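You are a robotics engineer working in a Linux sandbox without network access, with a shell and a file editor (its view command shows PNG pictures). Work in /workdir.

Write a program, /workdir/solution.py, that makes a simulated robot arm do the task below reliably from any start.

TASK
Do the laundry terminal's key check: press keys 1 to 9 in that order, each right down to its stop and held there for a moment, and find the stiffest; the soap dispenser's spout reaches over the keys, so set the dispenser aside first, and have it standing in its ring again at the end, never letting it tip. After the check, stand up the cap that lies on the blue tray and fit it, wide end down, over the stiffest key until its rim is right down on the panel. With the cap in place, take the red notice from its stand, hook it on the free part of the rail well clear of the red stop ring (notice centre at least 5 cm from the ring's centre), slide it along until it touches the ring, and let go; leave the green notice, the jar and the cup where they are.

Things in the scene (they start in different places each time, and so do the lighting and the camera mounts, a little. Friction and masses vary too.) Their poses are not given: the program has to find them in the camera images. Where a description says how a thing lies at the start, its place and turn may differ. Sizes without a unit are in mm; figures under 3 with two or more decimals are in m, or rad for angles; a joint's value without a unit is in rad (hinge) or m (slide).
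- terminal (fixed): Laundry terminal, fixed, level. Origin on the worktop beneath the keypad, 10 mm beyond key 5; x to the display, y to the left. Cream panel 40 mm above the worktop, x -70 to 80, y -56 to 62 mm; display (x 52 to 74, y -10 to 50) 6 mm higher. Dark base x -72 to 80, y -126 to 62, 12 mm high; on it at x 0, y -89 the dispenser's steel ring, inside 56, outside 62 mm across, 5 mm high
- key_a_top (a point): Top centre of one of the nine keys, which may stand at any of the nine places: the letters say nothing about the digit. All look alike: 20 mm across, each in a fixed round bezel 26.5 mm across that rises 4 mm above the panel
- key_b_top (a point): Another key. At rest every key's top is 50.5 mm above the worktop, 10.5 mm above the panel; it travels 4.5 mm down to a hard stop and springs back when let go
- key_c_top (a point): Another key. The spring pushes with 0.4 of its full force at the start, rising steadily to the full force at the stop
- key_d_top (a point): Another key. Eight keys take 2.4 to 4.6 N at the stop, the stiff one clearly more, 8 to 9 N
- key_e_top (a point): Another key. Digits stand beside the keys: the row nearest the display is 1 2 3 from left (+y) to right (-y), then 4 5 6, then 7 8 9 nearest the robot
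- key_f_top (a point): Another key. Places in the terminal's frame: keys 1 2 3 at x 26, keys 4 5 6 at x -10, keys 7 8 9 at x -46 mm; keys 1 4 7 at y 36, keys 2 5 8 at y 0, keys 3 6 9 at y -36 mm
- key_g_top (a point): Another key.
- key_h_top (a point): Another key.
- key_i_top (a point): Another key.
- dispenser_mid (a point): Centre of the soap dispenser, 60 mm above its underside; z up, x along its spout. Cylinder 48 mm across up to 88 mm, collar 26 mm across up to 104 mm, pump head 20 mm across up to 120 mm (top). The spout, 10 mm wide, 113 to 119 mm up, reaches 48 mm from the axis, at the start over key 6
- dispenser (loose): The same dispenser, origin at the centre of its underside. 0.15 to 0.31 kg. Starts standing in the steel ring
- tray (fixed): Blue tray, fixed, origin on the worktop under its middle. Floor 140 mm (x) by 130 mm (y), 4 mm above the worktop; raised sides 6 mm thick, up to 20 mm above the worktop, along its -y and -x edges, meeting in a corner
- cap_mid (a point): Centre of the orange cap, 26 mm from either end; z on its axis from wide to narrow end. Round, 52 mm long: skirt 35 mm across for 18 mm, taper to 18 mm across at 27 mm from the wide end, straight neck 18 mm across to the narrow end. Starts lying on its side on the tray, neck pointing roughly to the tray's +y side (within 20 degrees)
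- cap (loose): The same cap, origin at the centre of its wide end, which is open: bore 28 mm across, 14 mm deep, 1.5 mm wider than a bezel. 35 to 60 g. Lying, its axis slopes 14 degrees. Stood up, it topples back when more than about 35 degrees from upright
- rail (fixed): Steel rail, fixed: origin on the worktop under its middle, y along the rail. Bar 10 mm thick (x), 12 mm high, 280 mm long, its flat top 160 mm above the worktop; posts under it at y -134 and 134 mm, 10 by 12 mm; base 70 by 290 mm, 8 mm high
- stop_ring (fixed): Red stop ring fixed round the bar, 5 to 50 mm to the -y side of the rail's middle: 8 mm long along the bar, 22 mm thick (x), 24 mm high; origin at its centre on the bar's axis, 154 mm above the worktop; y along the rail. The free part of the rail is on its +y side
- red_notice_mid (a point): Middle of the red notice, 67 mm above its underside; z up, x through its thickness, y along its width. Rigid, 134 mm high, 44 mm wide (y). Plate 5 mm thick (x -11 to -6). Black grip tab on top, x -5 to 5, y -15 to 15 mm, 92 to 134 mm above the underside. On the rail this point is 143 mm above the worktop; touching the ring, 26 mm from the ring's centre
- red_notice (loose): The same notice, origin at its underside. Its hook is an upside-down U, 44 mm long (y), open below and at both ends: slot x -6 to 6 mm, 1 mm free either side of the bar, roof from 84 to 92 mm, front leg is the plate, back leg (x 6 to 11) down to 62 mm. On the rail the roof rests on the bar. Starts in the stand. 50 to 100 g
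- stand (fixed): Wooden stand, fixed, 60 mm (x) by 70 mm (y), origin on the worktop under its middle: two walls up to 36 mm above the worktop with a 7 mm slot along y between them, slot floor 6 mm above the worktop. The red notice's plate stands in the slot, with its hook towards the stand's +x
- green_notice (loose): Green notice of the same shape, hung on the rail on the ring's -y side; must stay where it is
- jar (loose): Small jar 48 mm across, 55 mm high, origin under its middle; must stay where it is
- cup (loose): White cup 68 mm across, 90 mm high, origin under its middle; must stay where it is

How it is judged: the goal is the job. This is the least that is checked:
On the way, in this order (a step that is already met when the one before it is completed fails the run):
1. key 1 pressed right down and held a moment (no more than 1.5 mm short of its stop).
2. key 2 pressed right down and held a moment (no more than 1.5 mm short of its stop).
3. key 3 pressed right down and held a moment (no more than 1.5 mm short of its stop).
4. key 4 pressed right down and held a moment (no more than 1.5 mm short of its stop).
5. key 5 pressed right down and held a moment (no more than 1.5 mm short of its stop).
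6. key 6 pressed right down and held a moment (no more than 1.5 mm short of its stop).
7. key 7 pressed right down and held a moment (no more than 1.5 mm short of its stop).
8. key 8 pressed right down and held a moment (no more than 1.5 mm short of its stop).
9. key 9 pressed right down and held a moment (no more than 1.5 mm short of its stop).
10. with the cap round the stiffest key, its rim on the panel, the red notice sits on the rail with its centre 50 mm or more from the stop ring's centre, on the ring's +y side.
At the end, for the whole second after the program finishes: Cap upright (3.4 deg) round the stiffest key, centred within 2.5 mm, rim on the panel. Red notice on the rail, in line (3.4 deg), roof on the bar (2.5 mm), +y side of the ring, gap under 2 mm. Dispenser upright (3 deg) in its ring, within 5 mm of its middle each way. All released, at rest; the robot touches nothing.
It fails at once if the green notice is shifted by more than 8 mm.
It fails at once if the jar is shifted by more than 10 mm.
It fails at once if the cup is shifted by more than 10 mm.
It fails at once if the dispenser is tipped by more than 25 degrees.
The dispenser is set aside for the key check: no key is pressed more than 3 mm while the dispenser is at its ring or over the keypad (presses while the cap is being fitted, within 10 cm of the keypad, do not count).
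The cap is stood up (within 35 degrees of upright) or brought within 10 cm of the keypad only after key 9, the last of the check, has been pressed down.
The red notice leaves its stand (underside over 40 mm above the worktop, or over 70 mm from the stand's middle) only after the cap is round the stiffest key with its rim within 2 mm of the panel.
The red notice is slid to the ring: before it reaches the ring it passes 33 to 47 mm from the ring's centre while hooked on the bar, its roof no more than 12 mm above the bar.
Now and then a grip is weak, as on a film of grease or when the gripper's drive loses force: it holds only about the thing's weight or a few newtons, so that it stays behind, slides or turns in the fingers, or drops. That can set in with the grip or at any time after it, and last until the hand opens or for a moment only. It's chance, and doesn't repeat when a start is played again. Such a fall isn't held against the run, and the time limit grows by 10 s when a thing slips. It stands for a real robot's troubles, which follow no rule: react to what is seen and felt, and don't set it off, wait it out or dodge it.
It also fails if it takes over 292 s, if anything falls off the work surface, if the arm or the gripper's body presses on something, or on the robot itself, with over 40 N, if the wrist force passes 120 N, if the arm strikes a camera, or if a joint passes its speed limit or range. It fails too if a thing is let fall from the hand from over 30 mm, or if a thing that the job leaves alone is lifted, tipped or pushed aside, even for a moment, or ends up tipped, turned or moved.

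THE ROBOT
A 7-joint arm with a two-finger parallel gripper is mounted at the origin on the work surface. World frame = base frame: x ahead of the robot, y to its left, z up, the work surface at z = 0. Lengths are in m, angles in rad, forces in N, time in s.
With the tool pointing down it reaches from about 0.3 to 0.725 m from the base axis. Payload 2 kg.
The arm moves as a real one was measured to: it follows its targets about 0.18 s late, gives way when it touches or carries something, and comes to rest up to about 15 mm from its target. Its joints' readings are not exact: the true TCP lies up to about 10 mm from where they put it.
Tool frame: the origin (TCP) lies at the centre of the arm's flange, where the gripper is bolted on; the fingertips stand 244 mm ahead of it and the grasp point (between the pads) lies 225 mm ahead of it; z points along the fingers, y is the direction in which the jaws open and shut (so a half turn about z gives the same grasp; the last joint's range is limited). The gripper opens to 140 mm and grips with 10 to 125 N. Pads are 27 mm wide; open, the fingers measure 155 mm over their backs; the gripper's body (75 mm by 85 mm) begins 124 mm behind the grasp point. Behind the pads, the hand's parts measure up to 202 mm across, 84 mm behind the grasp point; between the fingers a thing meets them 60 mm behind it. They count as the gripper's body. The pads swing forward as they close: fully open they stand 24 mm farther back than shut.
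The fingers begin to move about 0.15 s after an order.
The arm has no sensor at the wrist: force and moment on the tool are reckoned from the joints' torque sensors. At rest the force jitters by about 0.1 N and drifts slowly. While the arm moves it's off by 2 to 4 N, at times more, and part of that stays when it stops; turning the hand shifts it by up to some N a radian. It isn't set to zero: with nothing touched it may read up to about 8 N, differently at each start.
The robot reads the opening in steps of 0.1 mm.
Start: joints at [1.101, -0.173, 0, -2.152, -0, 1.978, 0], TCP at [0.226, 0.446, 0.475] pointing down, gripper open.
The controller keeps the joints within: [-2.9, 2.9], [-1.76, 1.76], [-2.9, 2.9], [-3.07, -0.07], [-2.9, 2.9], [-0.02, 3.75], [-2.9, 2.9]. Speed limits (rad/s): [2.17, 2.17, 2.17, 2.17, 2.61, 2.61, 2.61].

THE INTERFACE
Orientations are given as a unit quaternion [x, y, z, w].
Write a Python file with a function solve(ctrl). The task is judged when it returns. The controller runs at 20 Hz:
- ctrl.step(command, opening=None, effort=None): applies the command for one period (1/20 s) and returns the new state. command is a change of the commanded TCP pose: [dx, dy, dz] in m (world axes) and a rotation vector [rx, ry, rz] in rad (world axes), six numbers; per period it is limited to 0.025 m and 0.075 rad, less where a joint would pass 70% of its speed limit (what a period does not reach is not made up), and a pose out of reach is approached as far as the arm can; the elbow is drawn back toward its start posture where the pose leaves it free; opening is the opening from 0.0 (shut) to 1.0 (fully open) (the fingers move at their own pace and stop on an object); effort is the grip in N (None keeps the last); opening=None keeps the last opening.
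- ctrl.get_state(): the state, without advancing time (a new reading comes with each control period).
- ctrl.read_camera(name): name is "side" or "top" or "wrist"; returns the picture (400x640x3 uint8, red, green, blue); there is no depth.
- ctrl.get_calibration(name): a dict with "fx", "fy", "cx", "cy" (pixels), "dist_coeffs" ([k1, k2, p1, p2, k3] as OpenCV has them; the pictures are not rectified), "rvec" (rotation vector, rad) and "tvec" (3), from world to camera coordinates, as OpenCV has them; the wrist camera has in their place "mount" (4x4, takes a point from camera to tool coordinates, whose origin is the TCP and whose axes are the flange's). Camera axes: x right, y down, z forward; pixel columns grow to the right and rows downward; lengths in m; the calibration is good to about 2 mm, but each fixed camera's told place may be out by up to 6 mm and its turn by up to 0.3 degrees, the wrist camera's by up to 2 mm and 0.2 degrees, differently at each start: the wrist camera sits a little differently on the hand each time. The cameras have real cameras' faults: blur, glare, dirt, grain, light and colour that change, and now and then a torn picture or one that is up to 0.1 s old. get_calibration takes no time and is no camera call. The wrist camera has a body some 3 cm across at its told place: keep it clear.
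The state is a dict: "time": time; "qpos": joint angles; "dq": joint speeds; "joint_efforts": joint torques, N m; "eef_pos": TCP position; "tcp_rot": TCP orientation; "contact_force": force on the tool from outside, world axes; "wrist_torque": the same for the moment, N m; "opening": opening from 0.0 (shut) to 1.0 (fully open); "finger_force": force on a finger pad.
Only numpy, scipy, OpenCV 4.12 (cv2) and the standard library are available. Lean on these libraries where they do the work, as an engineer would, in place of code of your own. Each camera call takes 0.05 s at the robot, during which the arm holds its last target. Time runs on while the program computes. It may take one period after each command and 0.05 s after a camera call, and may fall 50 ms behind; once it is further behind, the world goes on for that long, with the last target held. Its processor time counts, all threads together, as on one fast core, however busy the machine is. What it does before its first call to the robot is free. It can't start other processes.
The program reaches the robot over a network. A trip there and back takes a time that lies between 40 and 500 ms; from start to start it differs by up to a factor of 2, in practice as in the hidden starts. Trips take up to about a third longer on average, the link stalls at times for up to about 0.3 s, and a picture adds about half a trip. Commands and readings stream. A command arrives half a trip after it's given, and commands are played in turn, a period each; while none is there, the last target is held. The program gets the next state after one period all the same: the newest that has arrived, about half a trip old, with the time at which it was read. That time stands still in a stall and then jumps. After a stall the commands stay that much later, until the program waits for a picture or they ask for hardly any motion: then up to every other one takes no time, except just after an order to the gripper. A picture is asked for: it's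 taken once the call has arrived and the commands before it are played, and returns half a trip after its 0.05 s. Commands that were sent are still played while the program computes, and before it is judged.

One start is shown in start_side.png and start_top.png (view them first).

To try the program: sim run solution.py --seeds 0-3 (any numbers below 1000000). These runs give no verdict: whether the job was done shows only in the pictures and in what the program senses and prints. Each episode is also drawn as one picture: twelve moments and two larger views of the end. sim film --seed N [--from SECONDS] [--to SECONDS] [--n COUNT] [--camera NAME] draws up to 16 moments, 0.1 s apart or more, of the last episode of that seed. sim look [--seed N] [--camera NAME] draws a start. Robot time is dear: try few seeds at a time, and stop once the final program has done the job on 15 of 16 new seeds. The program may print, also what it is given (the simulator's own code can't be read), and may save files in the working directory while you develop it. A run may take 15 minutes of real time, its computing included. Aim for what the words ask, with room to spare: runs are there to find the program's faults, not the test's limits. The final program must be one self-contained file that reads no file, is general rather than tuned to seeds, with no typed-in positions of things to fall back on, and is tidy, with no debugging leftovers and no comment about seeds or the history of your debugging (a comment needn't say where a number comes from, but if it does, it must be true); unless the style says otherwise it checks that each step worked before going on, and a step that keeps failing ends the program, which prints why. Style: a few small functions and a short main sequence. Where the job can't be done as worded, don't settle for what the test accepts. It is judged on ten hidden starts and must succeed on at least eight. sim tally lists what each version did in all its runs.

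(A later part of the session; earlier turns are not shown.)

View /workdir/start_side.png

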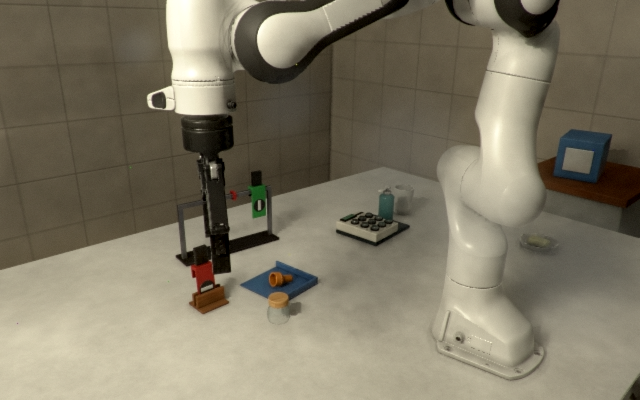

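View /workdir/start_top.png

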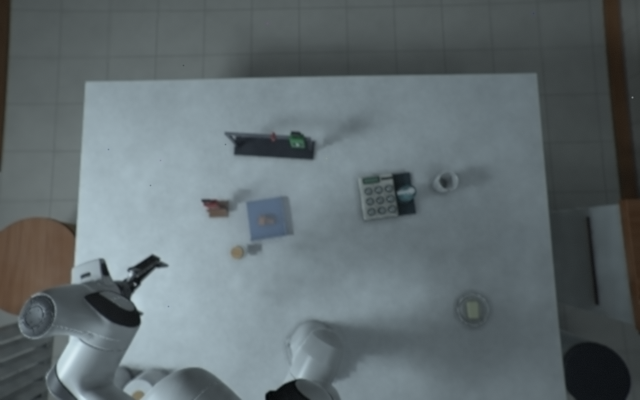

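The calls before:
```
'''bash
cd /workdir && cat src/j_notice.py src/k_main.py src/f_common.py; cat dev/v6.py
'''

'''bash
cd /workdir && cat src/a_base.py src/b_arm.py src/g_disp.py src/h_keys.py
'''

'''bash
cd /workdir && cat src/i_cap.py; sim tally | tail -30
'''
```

```text
# ---------------------------------------------------------------- red notice

TAB_GRASP = pointing_down(118 * MM * Z, np.pi / 2)      # the hand, in the notice's frame
HANGING_HEIGHT = 76 * MM
HOOK_DISTANCE, RING_DISTANCE = 75 * MM, 26 * MM


def on_rail(site, from_ring=0, ahead=0, up=0):
    return site.stop_ring @ shift([ahead, from_ring, HANGING_HEIGHT + up])


def rail_offset(site, notice):
    """How far a notice is ahead of the bar, along it from the ring, and above hanging on it."""
    return place(np.linalg.inv(on_rail(site)) @ notice)


def survey_rail(arm, site):
    rail = at_height(site.rail, site.terminal[2, 3])
    travel(arm, site, pointing_down(apply(rail, [0, .05, .26]), yaw_of(rail) + np.pi / 2))
    site.rail = locate(arm, "rail", RAIL_BASE, yawed(rail, 9, 3), .04)
    site.stop_ring = locate(arm, "stop ring", STOP_RING, [site.rail @ shift(-.028 * Y)], .04, FLAT, redness)


def survey_stand(arm, site):
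    stand = at_height(site.stand, site.terminal[2, 3])
    travel(arm, site, shift(70 * MM * Z) @ stand @ NOTICE_IN_STAND @ TAB_GRASP @ shift(.02 * X))
    stand = locate(arm, "stand", STAND_WITH_NOTICE, yawed(stand, 24, 6), .04, least=.25)
    site.notice = stand @ NOTICE_IN_STAND


def pick_notice(arm, site, lean):
    arm.tick(opening=50 * MM / FULL_OPENING)
    above = shift(60 * MM * Z) @ site.notice @ TAB_GRASP
    if np.linalg.norm(twist(arm.goal, above)[:2]) > .06:
        travel(arm, site, above)
    arm.move(above)
    site.notice = locate(arm, "red notice", NOTICE, [site.notice @ lean], .04) @ lean.T
    descend_to(arm, site.notice @ TAB_GRASP, 1 * MM)
    return Grip(arm, "red notice", NOTICE, site.notice, redness, 10 * MM, effort=60)


def carry_to_rail(arm, site, grip):
    """Hold the notice before the bar, so high that the back leg clears it even after some slip."""
    grip.lift(18 * MM)
    before_bar, ahead = on_rail(site, HOOK_DISTANCE, -6 * MM, 56 * MM) @ TAB_GRASP, site.stop_ring[:3, 0]
    lifted = at_height(arm.goal, before_bar[2, 3])
    in_front = shift(-ahead * max(0, rail_offset(site, lifted)[0] + .06)) @ lifted
    arm.move(lifted, in_front, shift(-25 * MM * ahead) @ before_bar, before_bar, guard=12)


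def is_hooked(arm, ahead):
    """A hooked notice cannot be drawn away from the bar."""
    arm.move(shift(3 * MM * Z) @ arm.goal, soft=(ahead,))
    arm.wait(.4, (ahead,))
    hooked = arm.touch(-ahead, 9 * MM)
    if hooked:
        arm.touch(-Z, 8 * MM, soft=(ahead,))
    return hooked


def hook_notice(arm, site, grip):
    """Bring the plate up against the bar and lower it along the bar's face."""
    start, ahead = arm.goal, site.stop_ring[:3, 0]
    site.notice = on_rail(site, HOOK_DISTANCE)
    for _ in range(TRIES):
        arm.settle(3 * MM, patience=1)
        arm.touch(ahead, 13 * MM, firmness=1.5)
        arm.wait(.3, (ahead,))
        landed = arm.touch(-Z, rail_offset(site, grip.pose)[2] + 11 * MM, speed=.024, soft=(ahead,))
        across, _, up = rail_offset(site, grip.pose)
        if landed and ((abs(across) < 4 * MM and abs(up) < 6 * MM) or is_hooked(arm, ahead)):
            arm.wait(.8, ANY_WAY)
            return
        arm.move(shift(-4 * MM * ahead) @ arm.goal)
        arm.move(at_height(arm.goal, start[2, 3]), start)
    raise GiveUp("the red notice's hook does not go over the bar")


def slide_notice(arm, site, grip):
    """Slide the notice up to the ring and let go; returns whether the ring was felt."""
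    ahead, along = site.stop_ring[:3, 0], site.stop_ring[:3, 1]
    arm.move(shift(2 * MM * Z) @ arm.goal, soft=(ahead,))
    arm.wait(.4, (ahead,))
    way = rail_offset(site, grip.pose)[1] - RING_DISTANCE
    felt = arm.touch(-along, way + 5 * MM, speed=.018, soft=(ahead,), firmness=3)
    arm.give_way()
    arm.push = -1.5 * along - 2 * Z
    arm.move(shift(-2 * MM * Z) @ arm.goal, soft=ANY_WAY)
    arm.wait(.5, ANY_WAY)
    arm.push = np.zeros(3)
    arm.wait(.3, ANY_WAY)
    arm.fingers(50 * MM)
    return felt and abs(rail_offset(site, grip.pose)[1] - RING_DISTANCE) < 4 * MM


def gap_to_ring(arm, site):
    """The gap between the hanging notice and the ring, seen from straight above it."""
    rise(arm, 55 * MM, .1)
    arm.move(on_rail(site, HOOK_DISTANCE, 10 * MM, 55 * MM) @ TAB_GRASP)
    guesses = [on_rail(site, distance) for distance in np.linspace(RING_DISTANCE, HOOK_DISTANCE, 3)]
    site.notice = locate(arm, "red notice", NOTICE, guesses, .015, FLAT)
    if abs(rail_offset(site, site.notice)[0]) > 6 * MM:
        raise StepFailed("the red notice does not hang on the bar")
    ring, _ = look(arm).fit(STOP_RING, site.stop_ring, FLAT, redness, facing=[(0, -1), (1, 0), (-1, 0)])
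    return place(np.linalg.inv(ring) @ site.notice)[1] - RING_DISTANCE


def hang_notice(arm, site):
    in_stand = site.notice[2, 3] < HANGING_HEIGHT / 2
    grip = pick_notice(arm, site, LEANING if in_stand else np.eye(4))
    if in_stand:
        carry_to_rail(arm, site, grip)
        hook_notice(arm, site, grip)
    felt = slide_notice(arm, site, grip)
    if gap_to_ring(arm, site) > (2 * MM if felt else .7 * MM):
        raise StepFailed("the red notice does not touch the ring")


# ---------------------------------------------------------------- the job

def solve(ctrl):
    cv2.setNumThreads(1)
    arm = Arm(ctrl)
    site = Site(look(arm, "top", shots=3), home=arm.pose)
    try:
        attempt(survey_terminal, arm, site)
        attempt(move_dispenser, arm, site, parking_spot(site), 25 * MM)
        stiffest = attempt(check_keys, arm, site)
        print(f"key {stiffest + 1} is the stiffest")
        attempt(cap_key, arm, site, stiffest)
        attempt(move_dispenser, arm, site, SOAP_RING, 4.5 * MM)
        attempt(survey_rail, arm, site)
        attempt(survey_stand, arm, site)
        attempt(hang_notice, arm, site)
        print("done")
    except GiveUp as reason:
        print(f"giving up: {reason}")
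# ---------------------------------------------------------------- shared moves

def look(arm, camera="wrist", shots=1):
    pictures = [arm.ctrl.read_camera(camera) for _ in range(shots)]
    arm.read(arm.ctrl.get_state())
    picture = np.median(pictures, axis=0) if shots > 1 else pictures[0]
    return View(picture, arm.ctrl.get_calibration(camera), arm.pose, arm.width)


def locate(arm, what, model, guesses, reach, free=LEVEL, tint=all_colours, least=.35):
    """A thing's pose from the wrist camera, within `reach` of one of the guesses."""
    arm.settle(4 * MM)
    for _ in range(3):
        view = look(arm)
        fits = [(likeness, *view.fit(model, start, free, tint))
                for likeness, start in view.search(model, guesses, reach, tint)[:3] + [(0, guesses[0])]]
        _, pose, share = max(fits, key=lambda fit: fit[0] + 2 * fit[2])
        if share > least:
            return pose
    raise StepFailed(f"the {what} is not to be seen where expected")


def wrist_turn(pose):
    """The hand's yaw, counted from the direction away from the robot's base."""
    return wrap(yaw_of(pose) - np.arctan2(pose[1, 3], pose[0, 3]))


def travel(arm, site, goal):
    """Go up as far as needed, across and down, turning the hand the way that the last joint allows."""
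    start = arm.goal
    far = np.linalg.norm(twist(start, goal)[:2]) > .1
    for height in (.13 * far, .15, .18, .21, .25, .28):
        way = [at_height(pose, max(height, pose[2, 3])) for pose in (start, goal)]
        if abs(wrist_turn(goal) - wrist_turn(start)) > 2:
            x, y, z = (place(way[0]) + place(way[1])) / 2
            way.insert(1, pointing_down([x, y, z], np.arctan2(y, x) + (wrist_turn(start) + wrist_turn(goal)) / 2))
        load = shift(-.035 * Z * bool(arm.holding))
        passed = [load @ nudged(a, share * twist(a, b)) for a, b in zip(way, way[1:])
                  for share in np.linspace(0, 1, 16)]
        if site.clearances(passed).min() > .025:
            break
    arm.move(*way, goal)


def rise(arm, distance, speed=0.3):
    arm.move(shift(distance * Z) @ arm.goal, speed=speed)


def descend_to(arm, goal, tolerance=1.5 * MM):
    """Line the hand up above a grasp, and go straight down to it."""
    arm.move(at_height(goal, arm.goal[2, 3]), goal, speed=.1, guard=12)
    arm.settle(tolerance)


def set_down(arm, distance):
    """Lower a thing until it rests. A weak grip feels no landing, hence the limit on the distance."""
    arm.settle(2 * MM)
    return arm.touch(-Z, distance)


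class Grip:
    """Closes the fingers on a thing, and remembers how it then sits in the hand."""

    def __init__(self, arm, what, model, pose, tint, width, effort=40):
        arm.grasp(what, width, effort)
        view = look(arm)
        pose = view.fit(model, pose, FLAT, tint)[0]
        self.arm, self.what, self.tint, self.effort = arm, what, tint, effort
        self.in_hand = np.linalg.inv(arm.pose) @ pose
        x, y, w, h = cv2.boundingRect(view.part_map(posed(model, pose)) % HIDDEN)
        if min(x, y) < 16:
            raise StepFailed(f"the {what} is not to be seen in the fingers")
        self.patch = np.s_[y - 16:y + h + 16, x - 16:x + w + 16]
        self.looks = tint(view.picture[self.patch])[12:-12, 12:-12]

    @property
    def pose(self):
        return self.arm.pose @ self.in_hand

    def is_firm(self):
        """Whether the fingers feel as they did, and the thing is where it was in the wrist picture."""
        arm = self.arm
        for _ in range(2):
            seen = self.tint(look(arm).picture[self.patch])
            _, best, _, at = cv2.minMaxLoc(cv2.matchTemplate(seen, self.looks, cv2.TM_CCOEFF_NORMED))
            if best > .5 and np.linalg.norm(np.subtract(at, 12)) < 1.5:
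                return arm.state["finger_force"] > self.effort / 2 and abs(arm.width - arm.holding.width) < .7 * MM
        return False

    def lift(self, distance):
        """Raise the thing a little, and make sure that it came along."""
        rise(self.arm, distance, .06)
        self.arm.wait(.3)
        if not self.is_firm():
            raise StepFailed(f"the grip on the {self.what} does not hold")


def back_off(arm):
    """Put down whatever is in the hand, and get clear."""
    was_holding, arm.holding = arm.holding, None
    arm.push = np.zeros(3)
    arm.wait(.4, ANY_WAY)
    arm.give_way()
    if was_holding:
        arm.wait(.4, ANY_WAY)
        arm.touch(-Z, arm.pose[2, 3] - was_holding.height + 1 * MM, speed=.02)
    arm.fingers(min(arm.width + 30 * MM, 80 * MM))
    arm.move(at_height(arm.goal, min(arm.goal[2, 3] + 70 * MM, .26)), guard=np.inf)


def attempt(step, arm, *arguments):
    """Run a step, afresh if it goes wrong. Every step starts by looking how things are."""
    for _ in range(TRIES):
        try:
            return step(arm, *arguments)
        except StepFailed as trouble:
            print(f"{step.__name__}: {trouble}")
            back_off(arm)
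    raise GiveUp(f"{step.__name__} failed {TRIES} times")


from lib import *
cal,log,ims=pickle.load(open('data/p1.pkl','rb'))
def one(i):
    im=cv2.imread('tops/%d.png'%i);t=time.process_time();v=View(im[...,::-1],cal['top']);s=Site(v,None);t=time.process_time()-t
    for m,p,c in ((TERMINAL,s.terminal,(0,255,255)),(TRAY,s.tray,(255,255,0)),(RAIL,s.rail,(0,255,0)),(STAND,s.stand,(0,0,255)),(CAP[2:],s.cap,(255,255,255))):
        cv2.polylines(im,[cv2.convexHull(np.int32(v.pixels(apply(p,m[0][0]))+.5))],True,c)
    im=im[110:270,170:450].copy();cv2.putText(im,str(i),(2,155),0,.4,(255,0,0));return im,t
from multiprocessing import Pool
cv2.setNumThreads(1)
with Pool(4) as P: r=P.map(one,range(36,161))
grid([x[0] for x in r[:63]],7);grid([x[0] for x in r[63:]],7,'m2.png');print(r[0][1])
```

```text
"""Laundry terminal key check: test the keys, cap the stiffest, hang the red notice.

Poses are 4x4 matrices in the base frame. The hand's pose is that of its grasp point.
"""
from collections import deque, namedtuple
from copy import copy

import cv2
import numpy as np
from scipy.spatial import cKDTree
from scipy.spatial.transform import Rotation

MM = 1e-3
DT = 0.05
X, Y, Z = np.eye(3)
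ANY_WAY = (X, Y, Z)
TRIES = 4


class StepFailed(Exception):
    """A step of the job went wrong; it may be tried again."""


class GiveUp(Exception):
    """The job cannot be finished."""


# ---------------------------------------------------------------- geometry

def shift(offset):
    pose = np.eye(4)
    pose[:3, 3] = offset
    return pose


def turn(rotvec):
    pose = np.eye(4)
    pose[:3, :3] = cv2.Rodrigues(np.asarray(rotvec, float))[0]
    return pose


def level(point, yaw):
    return shift(point) @ turn(yaw * Z)


def pointing_down(point, yaw):
    return level(point, yaw) @ turn(np.pi * X)


def place(pose):
    return pose[:3, 3].copy()


def yaw_of(pose):
    return np.arctan2(pose[1, 0], pose[0, 0])


def wrap(angle):
    return (angle + np.pi) % (2 * np.pi) - np.pi


def at_height(pose, z):
    return shift((z - pose[2, 3]) * Z) @ pose


def apply(pose, points):
    return np.asarray(points) @ pose[:3, :3].T + pose[:3, 3]


def twist(start, end):
    """Shift and rotation vector, in world axes, from one pose to another."""
    spin = Rotation.from_matrix(end[:3, :3] @ start[:3, :3].T).as_rotvec()
    return np.r_[end[:3, 3] - start[:3, 3], spin]


def nudged(pose, step):
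    moved = turn(step[3:]) @ pose
    moved[:3, 3] = pose[:3, 3] + step[:3]
    return moved


# ---------------------------------------------------------------- arm

GRASP_POINT = shift(0.225 * Z)
FLANGE = np.linalg.inv(GRASP_POINT)
FINGERTIP = 19 * MM
FULL_OPENING = 140 * MM
# Link length, offset and twist (in quarter turns), modified Denavit-Hartenberg.
LINKS = [(0, .333, 0), (0, 0, -1), (0, .316, 1), (.0825, 0, 1),
         (-.0825, .384, -1), (0, 0, 1), (.088, .107, 1)]
LINK_POSES = [turn(n * np.pi / 2 * X) @ shift([a, 0, d]) for a, d, n in LINKS]
# The arm acts as springs at the joints and the flange, working against joint friction.
JOINT_SPRINGS = np.diag([40., 30, 50, 25, 35, 25, 10])
FLANGE_SPRINGS = np.diag([400.] * 3 + [15.] * 3)
FRICTION = np.array([.6, 1., .55, 1.1, .8, .39, .47])
FRICTION_BIAS = np.array([0, -.4, 0, -.1, 0, .04, -.14])
ELBOW_PULL = np.array([0, 0, .034, 0, .034, 0, 0])      # per period, toward the start posture
LARGE_TWIST = np.repeat([.02, .06], 3)
Held = namedtuple("Held", "what width height")          # a thing in the hand, as it was grasped


def joint_frames(joints):
    frames = [np.eye(4)]
    for link, angle in zip(LINK_POSES, joints):
        frames.append(frames[-1] @ link @ turn(angle * Z))
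    return np.array(frames[1:])


def jacobian(frames, point):
    axes = frames[:, :3, 2]
    return np.hstack([np.cross(axes, point - frames[:, :3, 3]), axes]).T


class Arm:
    """Leads the hand along a goal pose, making up for the arm's friction and sag."""

    def __init__(self, ctrl):
        self.ctrl = ctrl
        self.forces = deque(maxlen=4)
        self.read(ctrl.get_state())
        self.goal = self.pose
        self.sent = self.pose @ FLANGE
        self.past_goals = deque([self.goal] * 8, maxlen=8)      # the readings trail the goal by this much
        self.lean = np.zeros(7)     # share of its friction each joint is given, -1 to 1
        self.trim = np.zeros(6)     # summed pose error
        self.push = np.zeros(3)     # force to put on whatever the hand touches
        self.holding = None

    def read(self, state):
        self.state = state
        rotvec = Rotation.from_quat(state["tcp_rot"]).as_rotvec()
        self.pose = shift(state["eef_pos"]) @ turn(rotvec) @ GRASP_POINT
        self.width = state["opening"] * FULL_OPENING
        self.forces.append(state["contact_force"])
        self.force = np.mean(self.forces, axis=0)

    def error(self, soft):
        """The pose error worth correcting: none along the way or the `soft` directions, little at speed."""
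        due = self.past_goals[0]
        error, under_way = twist(self.pose, due), twist(due, self.goal)
        for direction in soft:
            error[:3] -= direction * (direction @ error[:3])
        if len(soft) > 1:
            error[3:] = 0
        way = under_way[:3]
        error[:3] -= way * (way @ error[:3]) / (way @ way + MM ** 2)
        error /= 1 + np.sum((under_way / LARGE_TWIST) ** 2)
        error[3:] -= np.clip(error[3:], -.004, .004)
        return error

    def command(self, advance, error):
        """The step toward a target that lies beyond the goal by what friction and the push take up."""
        frames = joint_frames(self.state["qpos"])
        at_flange, at_hand = jacobian(frames, place(frames[-1])), jacobian(frames, place(self.pose))
        elbow_drift = -ELBOW_PULL * self.state["qpos"]
        wanted = elbow_drift + np.linalg.pinv(at_hand) @ (advance + 2.2 * DT * error - at_hand @ elbow_drift)
        self.lean = np.clip(self.lean + np.clip(wanted / 1e-3, -.7, .7), -1, 1)
        self.trim = np.clip(self.trim + 1.1 * DT * error, -LARGE_TWIST, LARGE_TWIST)
        torque = FRICTION_BIAS + FRICTION * self.lean + at_hand[:3].T @ self.push
        springs = JOINT_SPRINGS + at_flange.T @ FLANGE_SPRINGS @ at_flange
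        target = nudged(self.goal, self.trim + at_hand @ np.linalg.solve(springs, torque))
        step = twist(self.sent, target @ FLANGE)
        return step / max(1, np.linalg.norm(step[:3]) / .024, np.linalg.norm(step[3:]) / .072,
                          np.abs(np.linalg.pinv(at_flange) @ step).max() / .068)

    def tick(self, goal=None, soft=(), **gripper):
        """One control period."""
        before, self.goal = self.goal, self.goal if goal is None else goal
        self.past_goals.append(self.goal)
        step = self.command(twist(before, self.goal), self.error(soft))
        self.sent = nudged(self.sent, step)
        self.read(self.ctrl.step(step, **gripper))
        if self.holding and self.width < 0.6 * self.holding.width:
            what, self.holding = self.holding.what, None
            raise StepFailed(f"the {what} slipped out of the fingers")

    def wait(self, seconds, soft=()):
        for _ in range(round(seconds / DT)):
            self.tick(soft=soft)

    def move(self, *goals, speed=0.3, soft=(), guard=25):
        """Pass through the goals in turn, rounding the corners; stop if the force changes by `guard`."""
        free_force = self.force
        origin, legs, starts, lengths, time = self.goal, [], [], [], 0
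        for before, after in zip((origin,) + goals, goals):
            leg = twist(before, after)
            distance, angle = np.linalg.norm(leg[:3]), np.linalg.norm(leg[3:])
            if distance + angle < 1e-6:
                continue
            length = max(1.6 * distance / speed, 1.25 * angle, 3.2 * distance ** .5, 1.2 * angle ** .5, DT)
            time -= 0.25 * min(length, lengths[-1]) if lengths else 0
            legs.append(leg)
            starts.append(time)
            lengths.append(length)
            time += length
        for now in np.arange(DT, time + DT, DT):
            pose = origin
            for leg, share in zip(legs, np.clip((now - np.array(starts)) / lengths, 0, 1)):
                pose = nudged(pose, leg * share ** 2 * (3 - 2 * share))
            self.tick(pose, soft)
            if np.linalg.norm(self.force - free_force) > guard:
                self.give_way()
                raise StepFailed("the hand ran into something")

    def settle(self, tolerance=1 * MM, patience=2.0):
        """Wait until the hand is still and at its goal."""
        recent = deque(maxlen=4)
        for _ in range(round(patience / DT)):
            self.tick()
            recent.append(place(self.goal) - place(self.pose))
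            if (len(recent) == 4 and np.linalg.norm(recent[-1]) < tolerance
                    and np.linalg.norm(recent[-1] - recent[0]) < min(tolerance, 1 * MM) / 2):
                return

    def give_way(self, directions=ANY_WAY):
        """Stop straining: along these directions, take the hand's place for its goal."""
        for direction in directions:
            self.goal = shift(direction * (direction @ (place(self.pose) - place(self.goal)))) @ self.goal
        self.past_goals.extend([self.goal] * self.past_goals.maxlen)

    def touch(self, direction, distance, speed=0.016, soft=(), firmness=2.5):
        """Advance until the hand is held up; False if it covers the distance without meeting anything."""
        start, first_place, free_force = self.goal, place(self.pose), self.force
        track, met = deque(maxlen=6), False
        for lead in np.arange(0, distance + 25 * MM, speed * DT):
            self.tick(shift(lead * direction) @ start, (direction,) + soft)
            gone = direction @ (place(self.pose) - first_place)
            track.append(np.array([self.state["time"], gone]))
            elapsed, moved = track[-1] - track[0]
            lag = direction @ (place(self.past_goals[0]) - place(start)) - gone
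            stalled = elapsed > 3 * DT and moved < .4 * speed * elapsed and lag > 4 * MM
            resistance = direction @ (free_force - self.force)
            met = resistance > 9 or (stalled and (resistance > firmness or lag > 9 * MM + .4 * speed))
            if met or gone > distance:
                break
        self.give_way([direction])
        return met

    def fingers(self, width, effort=40):
        """Open or close the fingers and wait until they stop."""
        self.holding = None
        for between in np.linspace(self.width, width, int(abs(width - self.width) / (5 * MM)) + 2)[1:]:
            self.tick(soft=ANY_WAY, opening=between / FULL_OPENING, effort=effort)
        widths = deque(maxlen=4)
        for count in range(70):
            self.tick(soft=ANY_WAY)
            widths.append((self.state["time"], self.width))
            elapsed, moved = np.ptp(widths, axis=0)
            if abs(self.width - width) < 2 * MM or (count > 7 and elapsed > 2 * DT and moved < .25 * MM):
                return

    def grasp(self, what, width, effort):
        """Close on a thing. From here on, losing it raises StepFailed."""
        self.fingers(0, effort)
        self.give_way()
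        if not -7 * MM < self.width - width < 3 * MM:
            raise StepFailed(f"the fingers closed to {self.width / MM:.0f} mm on the {what}")
        self.holding = Held(what, self.width, self.pose[2, 3])


# ---------------------------------------------------------------- terminal and dispenser

def on_terminal(site, spot, height):
    """The point at this height above a spot (mm) of the terminal."""
    return apply(site.terminal, np.r_[np.array(spot) * MM, height])


def survey_terminal(arm, site):
    arm.tick(opening=80 * MM / FULL_OPENING)
    travel(arm, site, pointing_down(on_terminal(site, (10, 0), .2), yaw_of(site.terminal) + np.pi / 2))
    site.terminal = locate(arm, "terminal", TERMINAL, yawed(site.terminal, 6, 6), .04, WITH_HEIGHT, least=.55)
    site.dispenser = site.terminal @ DISPENSER_IN_RING


def sight_terminal(arm, site, in_front, free=FLAT):
    """Measure the terminal afresh, looking past the parts in front of it; returns the picture."""
    for _ in range(3):
        view = look(arm)
        terminal, share = view.covered_by(view.cover + in_front).fit(TERMINAL, site.terminal, free)
        if share > .45:
            site.terminal = terminal
            break
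    return view


def parking_spot(site):
    """A free spot for the dispenser, best along the jaws' axis, the way in which it cannot swing."""
    ring, yaw = place(site.dispenser), yaw_of(site.terminal)

    def merit(spot):
        end = on_terminal(site, spot, 0)
        way = [pointing_down(ring + share * (end - ring) + .07 * Z, yaw + np.pi / 2) for share in (.4, .7, 1)]
        beyond_reach = max(0, abs(np.linalg.norm(end[:2]) - .52) - .15)
        along_jaws = abs(spot[0]) * MM
        return np.minimum(site.clearances(way, dispenser=False), .03).sum() + .1 * along_jaws - 3 * beyond_reach

    return max((SOAP_RING + 140 * turn(-angle * Z)[:2, 0] for angle in angles(0, 180, 15)), key=merit)


def find_dispenser(arm, site):
    """Measure where it stands, and once more if that is on another surface than was thought."""
    for _ in range(2):
        guess = level(site.ground(place(site.dispenser)), yaw_of(site.dispenser))
        site.dispenser = locate(arm, "dispenser", DISPENSER, [guess], .025, FLAT, tealness)
        if np.allclose(site.ground(place(site.dispenser)), place(site.dispenser)):
            break
    return place(site.dispenser)


def carry_dispenser(arm, site, grip, spot):
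    """Carry it low and slowly, so that it stays upright even if it slips, and set it down."""
    def move_over_spot():
        way = on_terminal(site, spot, 0) - place(arm.goal @ grip.in_hand)
        arm.move(shift(way * [1, 1, 0]) @ arm.goal, speed=.1, guard=7)

    lifted = arm.goal
    arm.settle(2 * MM)
    try:
        move_over_spot()
    except StepFailed:
        if arm.holding:     # it has slid down and caught on an edge, where it would topple if let go
            arm.move(lifted, speed=.1)
        site.dispenser = arm.goal @ grip.in_hand
        raise
    arm.settle(2 * MM, patience=1)
    view = sight_terminal(arm, site, posed(DISPENSER, grip.pose))
    site.dispenser = view.fit(DISPENSER, grip.pose, FLAT, tealness)[0]
    grip.in_hand = np.linalg.inv(arm.pose) @ site.dispenser
    move_over_spot()
    set_down(arm, grip.pose[2, 3] - site.ground(place(grip.pose))[2] + 4 * MM)


def move_dispenser(arm, site, spot, tolerance):
    """Stand the dispenser on a spot (mm) given in the terminal's frame."""
    yaw, grip_height, view_height = yaw_of(site.terminal) + np.pi / 2, 70 * MM, 155 * MM
    arm.tick(opening=80 * MM / FULL_OPENING)
    travel(arm, site, pointing_down(place(site.dispenser) + view_height * Z, yaw))
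    descend_to(arm, pointing_down(find_dispenser(arm, site) + grip_height * Z, yaw))
    grip = Grip(arm, "dispenser", DISPENSER, site.dispenser, tealness, 48 * MM, effort=60)
    grip.lift(site.terminal[2, 3] + 27 * MM - site.dispenser[2, 3])
    carry_dispenser(arm, site, grip, spot)
    too_high = grip.pose[2, 3] - site.ground(place(grip.pose))[2]
    arm.fingers(80 * MM)
    rise(arm, view_height - grip_height, .15)
    stands_at = find_dispenser(arm, site)
    sight_terminal(arm, site, posed(DISPENSER, site.dispenser))
    miss = np.linalg.norm((stands_at - on_terminal(site, spot, 0))[:2])
    if miss > tolerance or too_high > .7 * tolerance:
        raise StepFailed(f"the dispenser was put {miss / MM:.0f} mm off and {too_high / MM:.0f} mm high")


# ---------------------------------------------------------------- key check

PRESS_FORCE = 17
BARE_PANEL = (61, -33)      # room for the cap beside the display


def keypad_yaw(site):
    """A yaw for work on the terminal that keeps the hand's knuckles clear of tall neighbours."""
    def room(yaw):
        poses = [pointing_down(on_terminal(site, spot, .07), yaw) for spot in KEYS + [BARE_PANEL]]
        return min(site.clearances(poses, low=False).min(), .015)

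    return max(yaw_of(site.terminal) - angles(0, 90, 30), key=room)


def press_key(arm, site, key, yaw):
    """Press a key to its stop and hold it: the force it took late in its travel, and the stop's height."""
    on_key = pointing_down(on_terminal(site, KEYS[key], KEY_TOP + FINGERTIP), yaw)
    above = shift(10 * MM * Z) @ on_key
    arm.tick(opening=0, effort=40)
    arm.move(above)
    arm.settle(2 * MM)
    arm.move(shift(-2 * MM * Z) @ on_key, speed=.03, soft=(Z,))
    record = []
    for force in np.r_[np.linspace(0, PRESS_FORCE, 42), np.full(18, PRESS_FORCE)]:
        arm.push = -force * Z
        arm.tick(soft=ANY_WAY)
        record.append((arm.pose[2, 3], (force + arm.state["contact_force"][2]) / 2))
    arm.push = np.zeros(3)
    arm.move(above, speed=.04, soft=ANY_WAY)
    heights, forces = np.transpose(record)
    left = np.minimum.accumulate(heights - heights[-1])
    if left[-10] > .4 * MM or abs(on_key[2, 3] - KEY_TRAVEL - heights[-1]) > 6 * MM:
        raise StepFailed(f"key {key + 1} did not come down on its stop")
    return np.interp(np.linspace(1, 2.4, 8) * MM, left[::-1], forces[::-1]).mean(), heights[-1] - FINGERTIP


def check_keys(arm, site):
    """Press the keys in order and return the index of the stiffest."""
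    yaw = keypad_yaw(site)
    arm.tick(opening=0, effort=40)
    travel(arm, site, pointing_down(on_terminal(site, (-10, 0), .11), yaw) @ shift(.055 * X))
    site.terminal = locate(arm, "terminal", TERMINAL, [site.terminal], .01, WITH_HEIGHT, least=.55)
    forces, site.key_stops = np.transpose([attempt(press_key, arm, site, key, yaw) for key in range(len(KEYS))])
    print("key forces above the softest's (N):", np.round(forces - forces.min(), 1))
    if np.max(site.key_stops - np.median(site.key_stops)) > 1.2 * MM:
        raise StepFailed("a key stopped short of the others")
    if np.ptp(np.sort(forces)[-2:]) < 1:
        raise StepFailed("no key is clearly the stiffest")
    return int(np.argmax(forces))
```

```text
# ---------------------------------------------------------------- standing the cap up

PICK_TILT = np.radians(58)
PUT_TILT = np.pi / 2 + CAP_SLOPE - PICK_TILT


def tilted(point, heading, tilt, flipped=False):
    """The hand at a point, its wrist leaning over toward `heading`, the camera on top unless flipped."""
    return pointing_down(point, heading) @ turn(-tilt * Y) @ turn(flipped * np.pi * Z)


def heading_of(cap):
    return np.arctan2(cap[1, 2], cap[0, 2])


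def is_upright(cap):
    return cap[2, 2] > .9


def cap_grasp(site):
    """The hand on a standing cap's neck or a lying one's skirt, clear of tall neighbours."""
    if is_upright(site.cap):
        grasps = yawed(pointing_down(place(site.cap) + 23 * MM * Z, keypad_yaw(site)), 90, 45)
    else:
        over_skirt = np.r_[apply(site.cap, -14 * MM * Z)[:2], site.cap[2, 3] + 10 * MM]
        grasps = [pointing_down(over_skirt, heading_of(site.cap) + half_turns * np.pi) @ turn(lean * X)
                  for lean in (0, -.2, .2) for half_turns in (0, 1)]
    merit = np.minimum(site.clearances(grasps, low=False), .01) - [abs(wrist_turn(hand)) > 2.4 for hand in grasps]
    return grasps[np.argmax(merit)]


def search_for_cap(arm, site):
    """With the arm out of the way, the cap is what is newly orange in the top picture."""
    travel(arm, site, site.home)
    arm.wait(.5)
    top = look(arm, "top", shots=3)
    before = orangeness(site.first_view.picture)[..., 0] * (top.part_map(posed(TRAY, site.tray)) == 0)
    fresh = cv2.GaussianBlur(orangeness(top.picture)[..., 0] - 1.5 * cv2.dilate(before, np.ones((3, 3))), (0, 0), 3)
    spot = top.on_plane(cv2.minMaxLoc(fresh)[3], 20 * MM)[0]
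    if not .27 < np.linalg.norm(spot[:2]) < .76:
        raise StepFailed("the cap is not to be seen within reach")
    return standing_cap(site.ground(spot))


def find_cap(arm, site):
    """Measure the cap from above where it should be; if it is not there, it counts as lost."""
    if site.cap is None:
        site.cap = search_for_cap(arm, site)
    travel(arm, site, shift(70 * MM * Z) @ cap_grasp(site))
    arm.tick(opening=60 * MM / FULL_OPENING)
    arm.wait(.4)
    ground, site.cap = site.ground(place(site.cap)), None
    cap = locate(arm, "cap", CAP, [standing_cap(ground)] + lying_caps(ground), .06, tint=orangeness, least=.45)
    site.cap = locate(arm, "cap", CAP_FROM_ABOVE, [cap], .005, FLAT, orangeness, .6) if is_upright(cap) else cap


def pick_cap(arm, site, model, width):
    """Grasp the cap from above and lift it a little."""
    grasp = cap_grasp(site)
    if np.linalg.norm(twist(arm.goal, grasp)[3:]) > .4:
        travel(arm, site, at_height(grasp, arm.goal[2, 3]))
    descend_to(arm, grasp)
    grip = Grip(arm, "cap", model, site.cap, orangeness, width)
    grip.lift(20 * MM)
    site.cap = None
    return grip


def turning_place(site, start):
    """A spot and heading with room for the leaning hand, where the wrist can make its half turn."""
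    options = [(site.ground(apply(turn(bearing * Z), radius * X)), bearing + side)
               for radius in (.37, .4, .44) for bearing in angles(-60, 60, 6)
               for side in np.radians([-105, -90, -75, 75, 90, 105])]
    room = np.min([site.clearances([tilted(spot + .02 * Z, heading, tilt, flipped) for spot, heading in options])
                   for tilt, flipped in ((0, False), (.5, False), (PICK_TILT, False), (PUT_TILT, True))], axis=0)
    detour = [np.linalg.norm(spot - place(start)) + np.linalg.norm(spot - place(site.terminal))
              + .1 * abs(wrist_turn(pointing_down(spot, heading)) - wrist_turn(start)) for spot, heading in options]
    best = np.argmax(np.minimum(room, .035) - .02 * np.array(detour))
    if room[best] < 0:
        raise StepFailed("there is no room to stand the cap up")
    return options[best]


def lay_cap_out(arm, site):
    """Lay the cap where the leaning hand can get at its neck."""
    spot, heading = turning_place(site, cap_grasp(site))
    grip = pick_cap(arm, site, CAP, 35 * MM)
    neck_side = np.pi * (grip.in_hand[0, 2] < 0)
    hand = nudged(arm.goal, np.r_[0, 0, 0, (heading + neck_side - yaw_of(arm.goal)) * Z])
    travel(arm, site, shift(spot + 28 * MM * Z - place(hand @ grip.in_hand)) @ hand)
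    set_down(arm, 25 * MM)
    site.cap = grip.pose
    arm.fingers(55 * MM)
    rise(arm, 50 * MM)


def touch_worktop(arm):
    """Lower the leaning hand until the pads' lower corners touch; returns their height."""
    if not set_down(arm, 40 * MM):
        raise StepFailed("the fingers did not meet the worktop")
    arm.wait(.3, ANY_WAY)
    return apply(arm.pose, [13.5 * MM, 0, fingertip_reach(arm.width)])[2]


def half_turn(arm, point, heading):
    """Spin the leaning hand about its own axis, which swings the cap from lying to upright."""
    halfway = tilted(point, heading, (PICK_TILT + PUT_TILT) / 2) @ turn(np.sign(wrist_turn(arm.goal)) * np.pi / 2 * Z)
    arm.move(tilted(point, heading, PICK_TILT), halfway, tilted(point, heading, PUT_TILT, flipped=True))


def stand_cap_up(arm, site):
    def at_neck(cap, height):
        tips = np.r_[apply(cap, 9 * MM * Z)[:2], cap[2, 3] - 2 * MM + height]
        return tilted(tips, heading_of(cap), PICK_TILT) @ shift(-FINGERTIP * Z)

    travel(arm, site, at_neck(site.cap, 45 * MM))
    cap = locate(arm, "cap", CAP, yawed(site.cap, 15, 15), .025, tint=orangeness)
    if abs(wrap(heading_of(cap) - heading_of(site.cap))) > .35:
        raise StepFailed("the cap has rolled round")
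    arm.move(at_neck(cap, 15 * MM))
    cap = at_height(cap, touch_worktop(arm) + 15 * MM)
    rise(arm, 3 * MM)
    cap = locate(arm, "cap", CAP, [cap], .02, tint=orangeness)
    arm.move(at_neck(cap, .5 * MM))
    arm.settle(1.2 * MM)
    grip = Grip(arm, "cap", CAP, cap, orangeness, 18 * MM)
    grip.lift(20 * MM)
    half_turn(arm, place(arm.goal) + 22 * MM * Z, heading_of(site.cap))
    site.cap = standing_cap(site.ground(place(arm.goal @ grip.in_hand)))
    set_down(arm, 35 * MM)
    arm.fingers(60 * MM)
    arm.move(shift(45 * MM * Z) @ arm.goal @ shift(-20 * MM * Z))


# ---------------------------------------------------------------- fitting the cap

OUTLINE_BIAS = shift(np.array([1.2, .9, 0]) * MM)    # from where a held cap is seen to where it is


def holding_over(site, grip, spot, rim_height):
    """The hand's pose that has the cap's rim at this height over a spot of the panel."""
    cap = on_terminal(site, spot, PANEL_TOP + 26 * MM + rim_height)
    return pointing_down(cap, keypad_yaw(site)) @ shift(-place(grip.in_hand))


def gauge_cap(arm, site, grip):
    """Rest the cap on the bare panel, to learn just where its rim is in the hand."""
    picked_up = arm.goal
    travel(arm, site, holding_over(site, grip, BARE_PANEL, 30 * MM))
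    if not grip.is_firm():
        travel(arm, site, shift(15 * MM * Z) @ picked_up)
        site.cap = standing_cap(site.ground(place(picked_up)))
        raise StepFailed("the cap has slipped in the fingers")
    arm.move(holding_over(site, grip, BARE_PANEL, 12 * MM))
    if not set_down(arm, 22 * MM):
        raise StepFailed("the cap did not meet the panel")
    arm.wait(.3, ANY_WAY)
    view = sight_terminal(arm, site, posed(CAP, grip.pose), WITH_HEIGHT).covered_by([])
    site.cap = standing_cap(site.ground(place(grip.pose)))
    beside_and_between_pads = [(.99, -.15), (-.2, .98)]
    cap, share = view.fit(CAP_FROM_ABOVE, site.cap, FLAT, orangeness, beside_and_between_pads)
    grip.in_hand = OUTLINE_BIAS @ np.linalg.inv(arm.pose) @ (cap if share > .5 else site.cap)


def seat_cap(arm, seated):
    """Lower the cap; if it lands on the bezel, stir it in a widening spiral until it drops over."""
    arm.move(shift(7 * MM * Z) @ seated)
    arm.settle(.4 * MM)
    arm.touch(-Z, 10 * MM, speed=.012)
    centre = at_height(seated, arm.goal[2, 3])
    for time in np.arange(0, 4.5, DT):
        if arm.pose[2, 3] < seated[2, 3] + 1.8 * MM:
            break
        outward, onward, _ = turn(5.5 * time * Z)[:3, :3].T
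        arm.push = -2 * Z + (1 + .2 * time) * onward
        arm.tick(shift((1.6 + .35 * time) * MM * outward) @ centre, soft=(Z,))
    arm.push = -5 * Z
    arm.give_way()
    arm.wait(.7, ANY_WAY)
    arm.push = np.zeros(3)
    arm.give_way()
    return arm.pose[2, 3] < seated[2, 3] + 1.2 * MM


def centre_by_feel(arm, seated):
    """Nudge the bore against the key from four sides; the key is midway between the stops."""
    for axis in (seated[:3, 1], seated[:3, 0]):
        arm.move(shift(6.5 * MM * Z) @ seated)
        arm.settle()
        stops = []
        for side in (axis, -axis):
            arm.push = 2 * side
            arm.move(shift(6.5 * MM * Z + 5 * MM * side) @ seated, speed=.03, soft=(X, Y))
            arm.wait(.7, (X, Y))
            stops.append(axis @ (place(arm.pose) - place(seated)))
        arm.push = np.zeros(3)
        seated = shift(np.mean(stops) * axis) @ seated
    return seated


def check_cap_down(arm, site, key):
    """Touch the top of the released cap: it must stand its own length above the panel."""
    pad_give = .6 * MM
    top = site.key_stops[key] + pad_give - (KEY_TOP - KEY_TRAVEL) + PANEL_TOP + 52 * MM
    arm.move(at_height(arm.goal, top + FINGERTIP + 11 * MM))
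    arm.settle(2 * MM)
    arm.fingers(0)
    touched = arm.touch(-Z, 14 * MM)
    excess = arm.pose[2, 3] - FINGERTIP - top
    rise(arm, 30 * MM)
    if not touched or abs(excess) > 1.3 * MM:
        raise StepFailed("the cap's rim is not down on the panel")


def fit_cap(arm, site, key):
    grip = pick_cap(arm, site, CAP_FROM_ABOVE, 18 * MM)
    gauge_cap(arm, site, grip)
    arm.move(shift(20 * MM * Z) @ arm.goal, holding_over(site, grip, KEYS[key], 18 * MM), speed=.15, guard=12)
    site.cap = standing_cap(site.ground(place(arm.goal)))
    arm.settle(1.5 * MM)
    sight_terminal(arm, site, posed(CAP, grip.pose))
    seated = holding_over(site, grip, KEYS[key], 0)
    if not (seat_cap(arm, seated) or seat_cap(arm, centre_by_feel(arm, seated))):
        raise StepFailed("the cap does not go over the key's bezel")
    arm.fingers(40 * MM)
    check_cap_down(arm, site, key)


def cap_key(arm, site, key):
    find_cap(arm, site)
    if not is_upright(site.cap):
        lay_cap_out(arm, site)
        stand_cap_up(arm, site)
        find_cap(arm, site)
    if not is_upright(site.cap):
        raise StepFailed("the cap did not stay upright")
    fit_cap(arm, site, key)


versions 1-3: 4 runs
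version 4, dev/run.py: 1 runs, on seeds 3; peak wrist force 8 N, highest fall 0 mm, largest shift of a thing to be left alone 0 mm
version 5, dev/run.py: 1 runs, on seeds 3; peak wrist force 12 N, highest fall 0 mm, largest shift of a thing to be left alone 0 mm
version 6, dev/run.py: 1 runs, on seeds 3; peak wrist force 11 N, highest fall 2 mm, largest shift of a thing to be left alone 0 mm
version 7, dev/run.py: 1 runs, on seeds 3; peak wrist force 12 N, highest fall 0 mm, largest shift of a thing to be left alone 0 mm
version 8, dev/run.py: 1 runs, on seeds 4; peak wrist force 10 N, highest fall 0 mm, largest shift of a thing to be left alone 0 mm
version 9, dev/run.py: 1 runs, on seeds 5; peak wrist force 8 N, highest fall 0 mm, largest shift of a thing to be left alone 0 mm
version 10, dev/run.py: 4 runs, on seeds 0,6,9,20; peak wrist force 15 N, highest fall 0 mm, largest shift of a thing to be left alone 0 mm
version 11, dev/run.py: 2 runs, on seeds 7-8; peak wrist force 15 N, highest fall 75 mm, largest shift of a thing to be left alone 0 mm
version 12, dev/run.py: 2 runs, on seeds 10-11; peak wrist force 20 N, highest fall 51 mm, largest shift of a thing to be left alone 3 mm
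version 13, dev/run.py: 2 runs, on seeds 11-12; peak wrist force 14 N, highest fall 82 mm, largest shift of a thing to be left alone 0 mm
version 14, dev/run.py: 2 runs, on seeds 11-12; peak wrist force 7 N, highest fall 9 mm, largest shift of a thing to be left alone 0 mm
version 15, solution.py as it stands: 8 runs, on seeds 100-107; peak wrist force 16 N, highest fall 1 mm, largest shift of a thing to be left alone 0 mm
```

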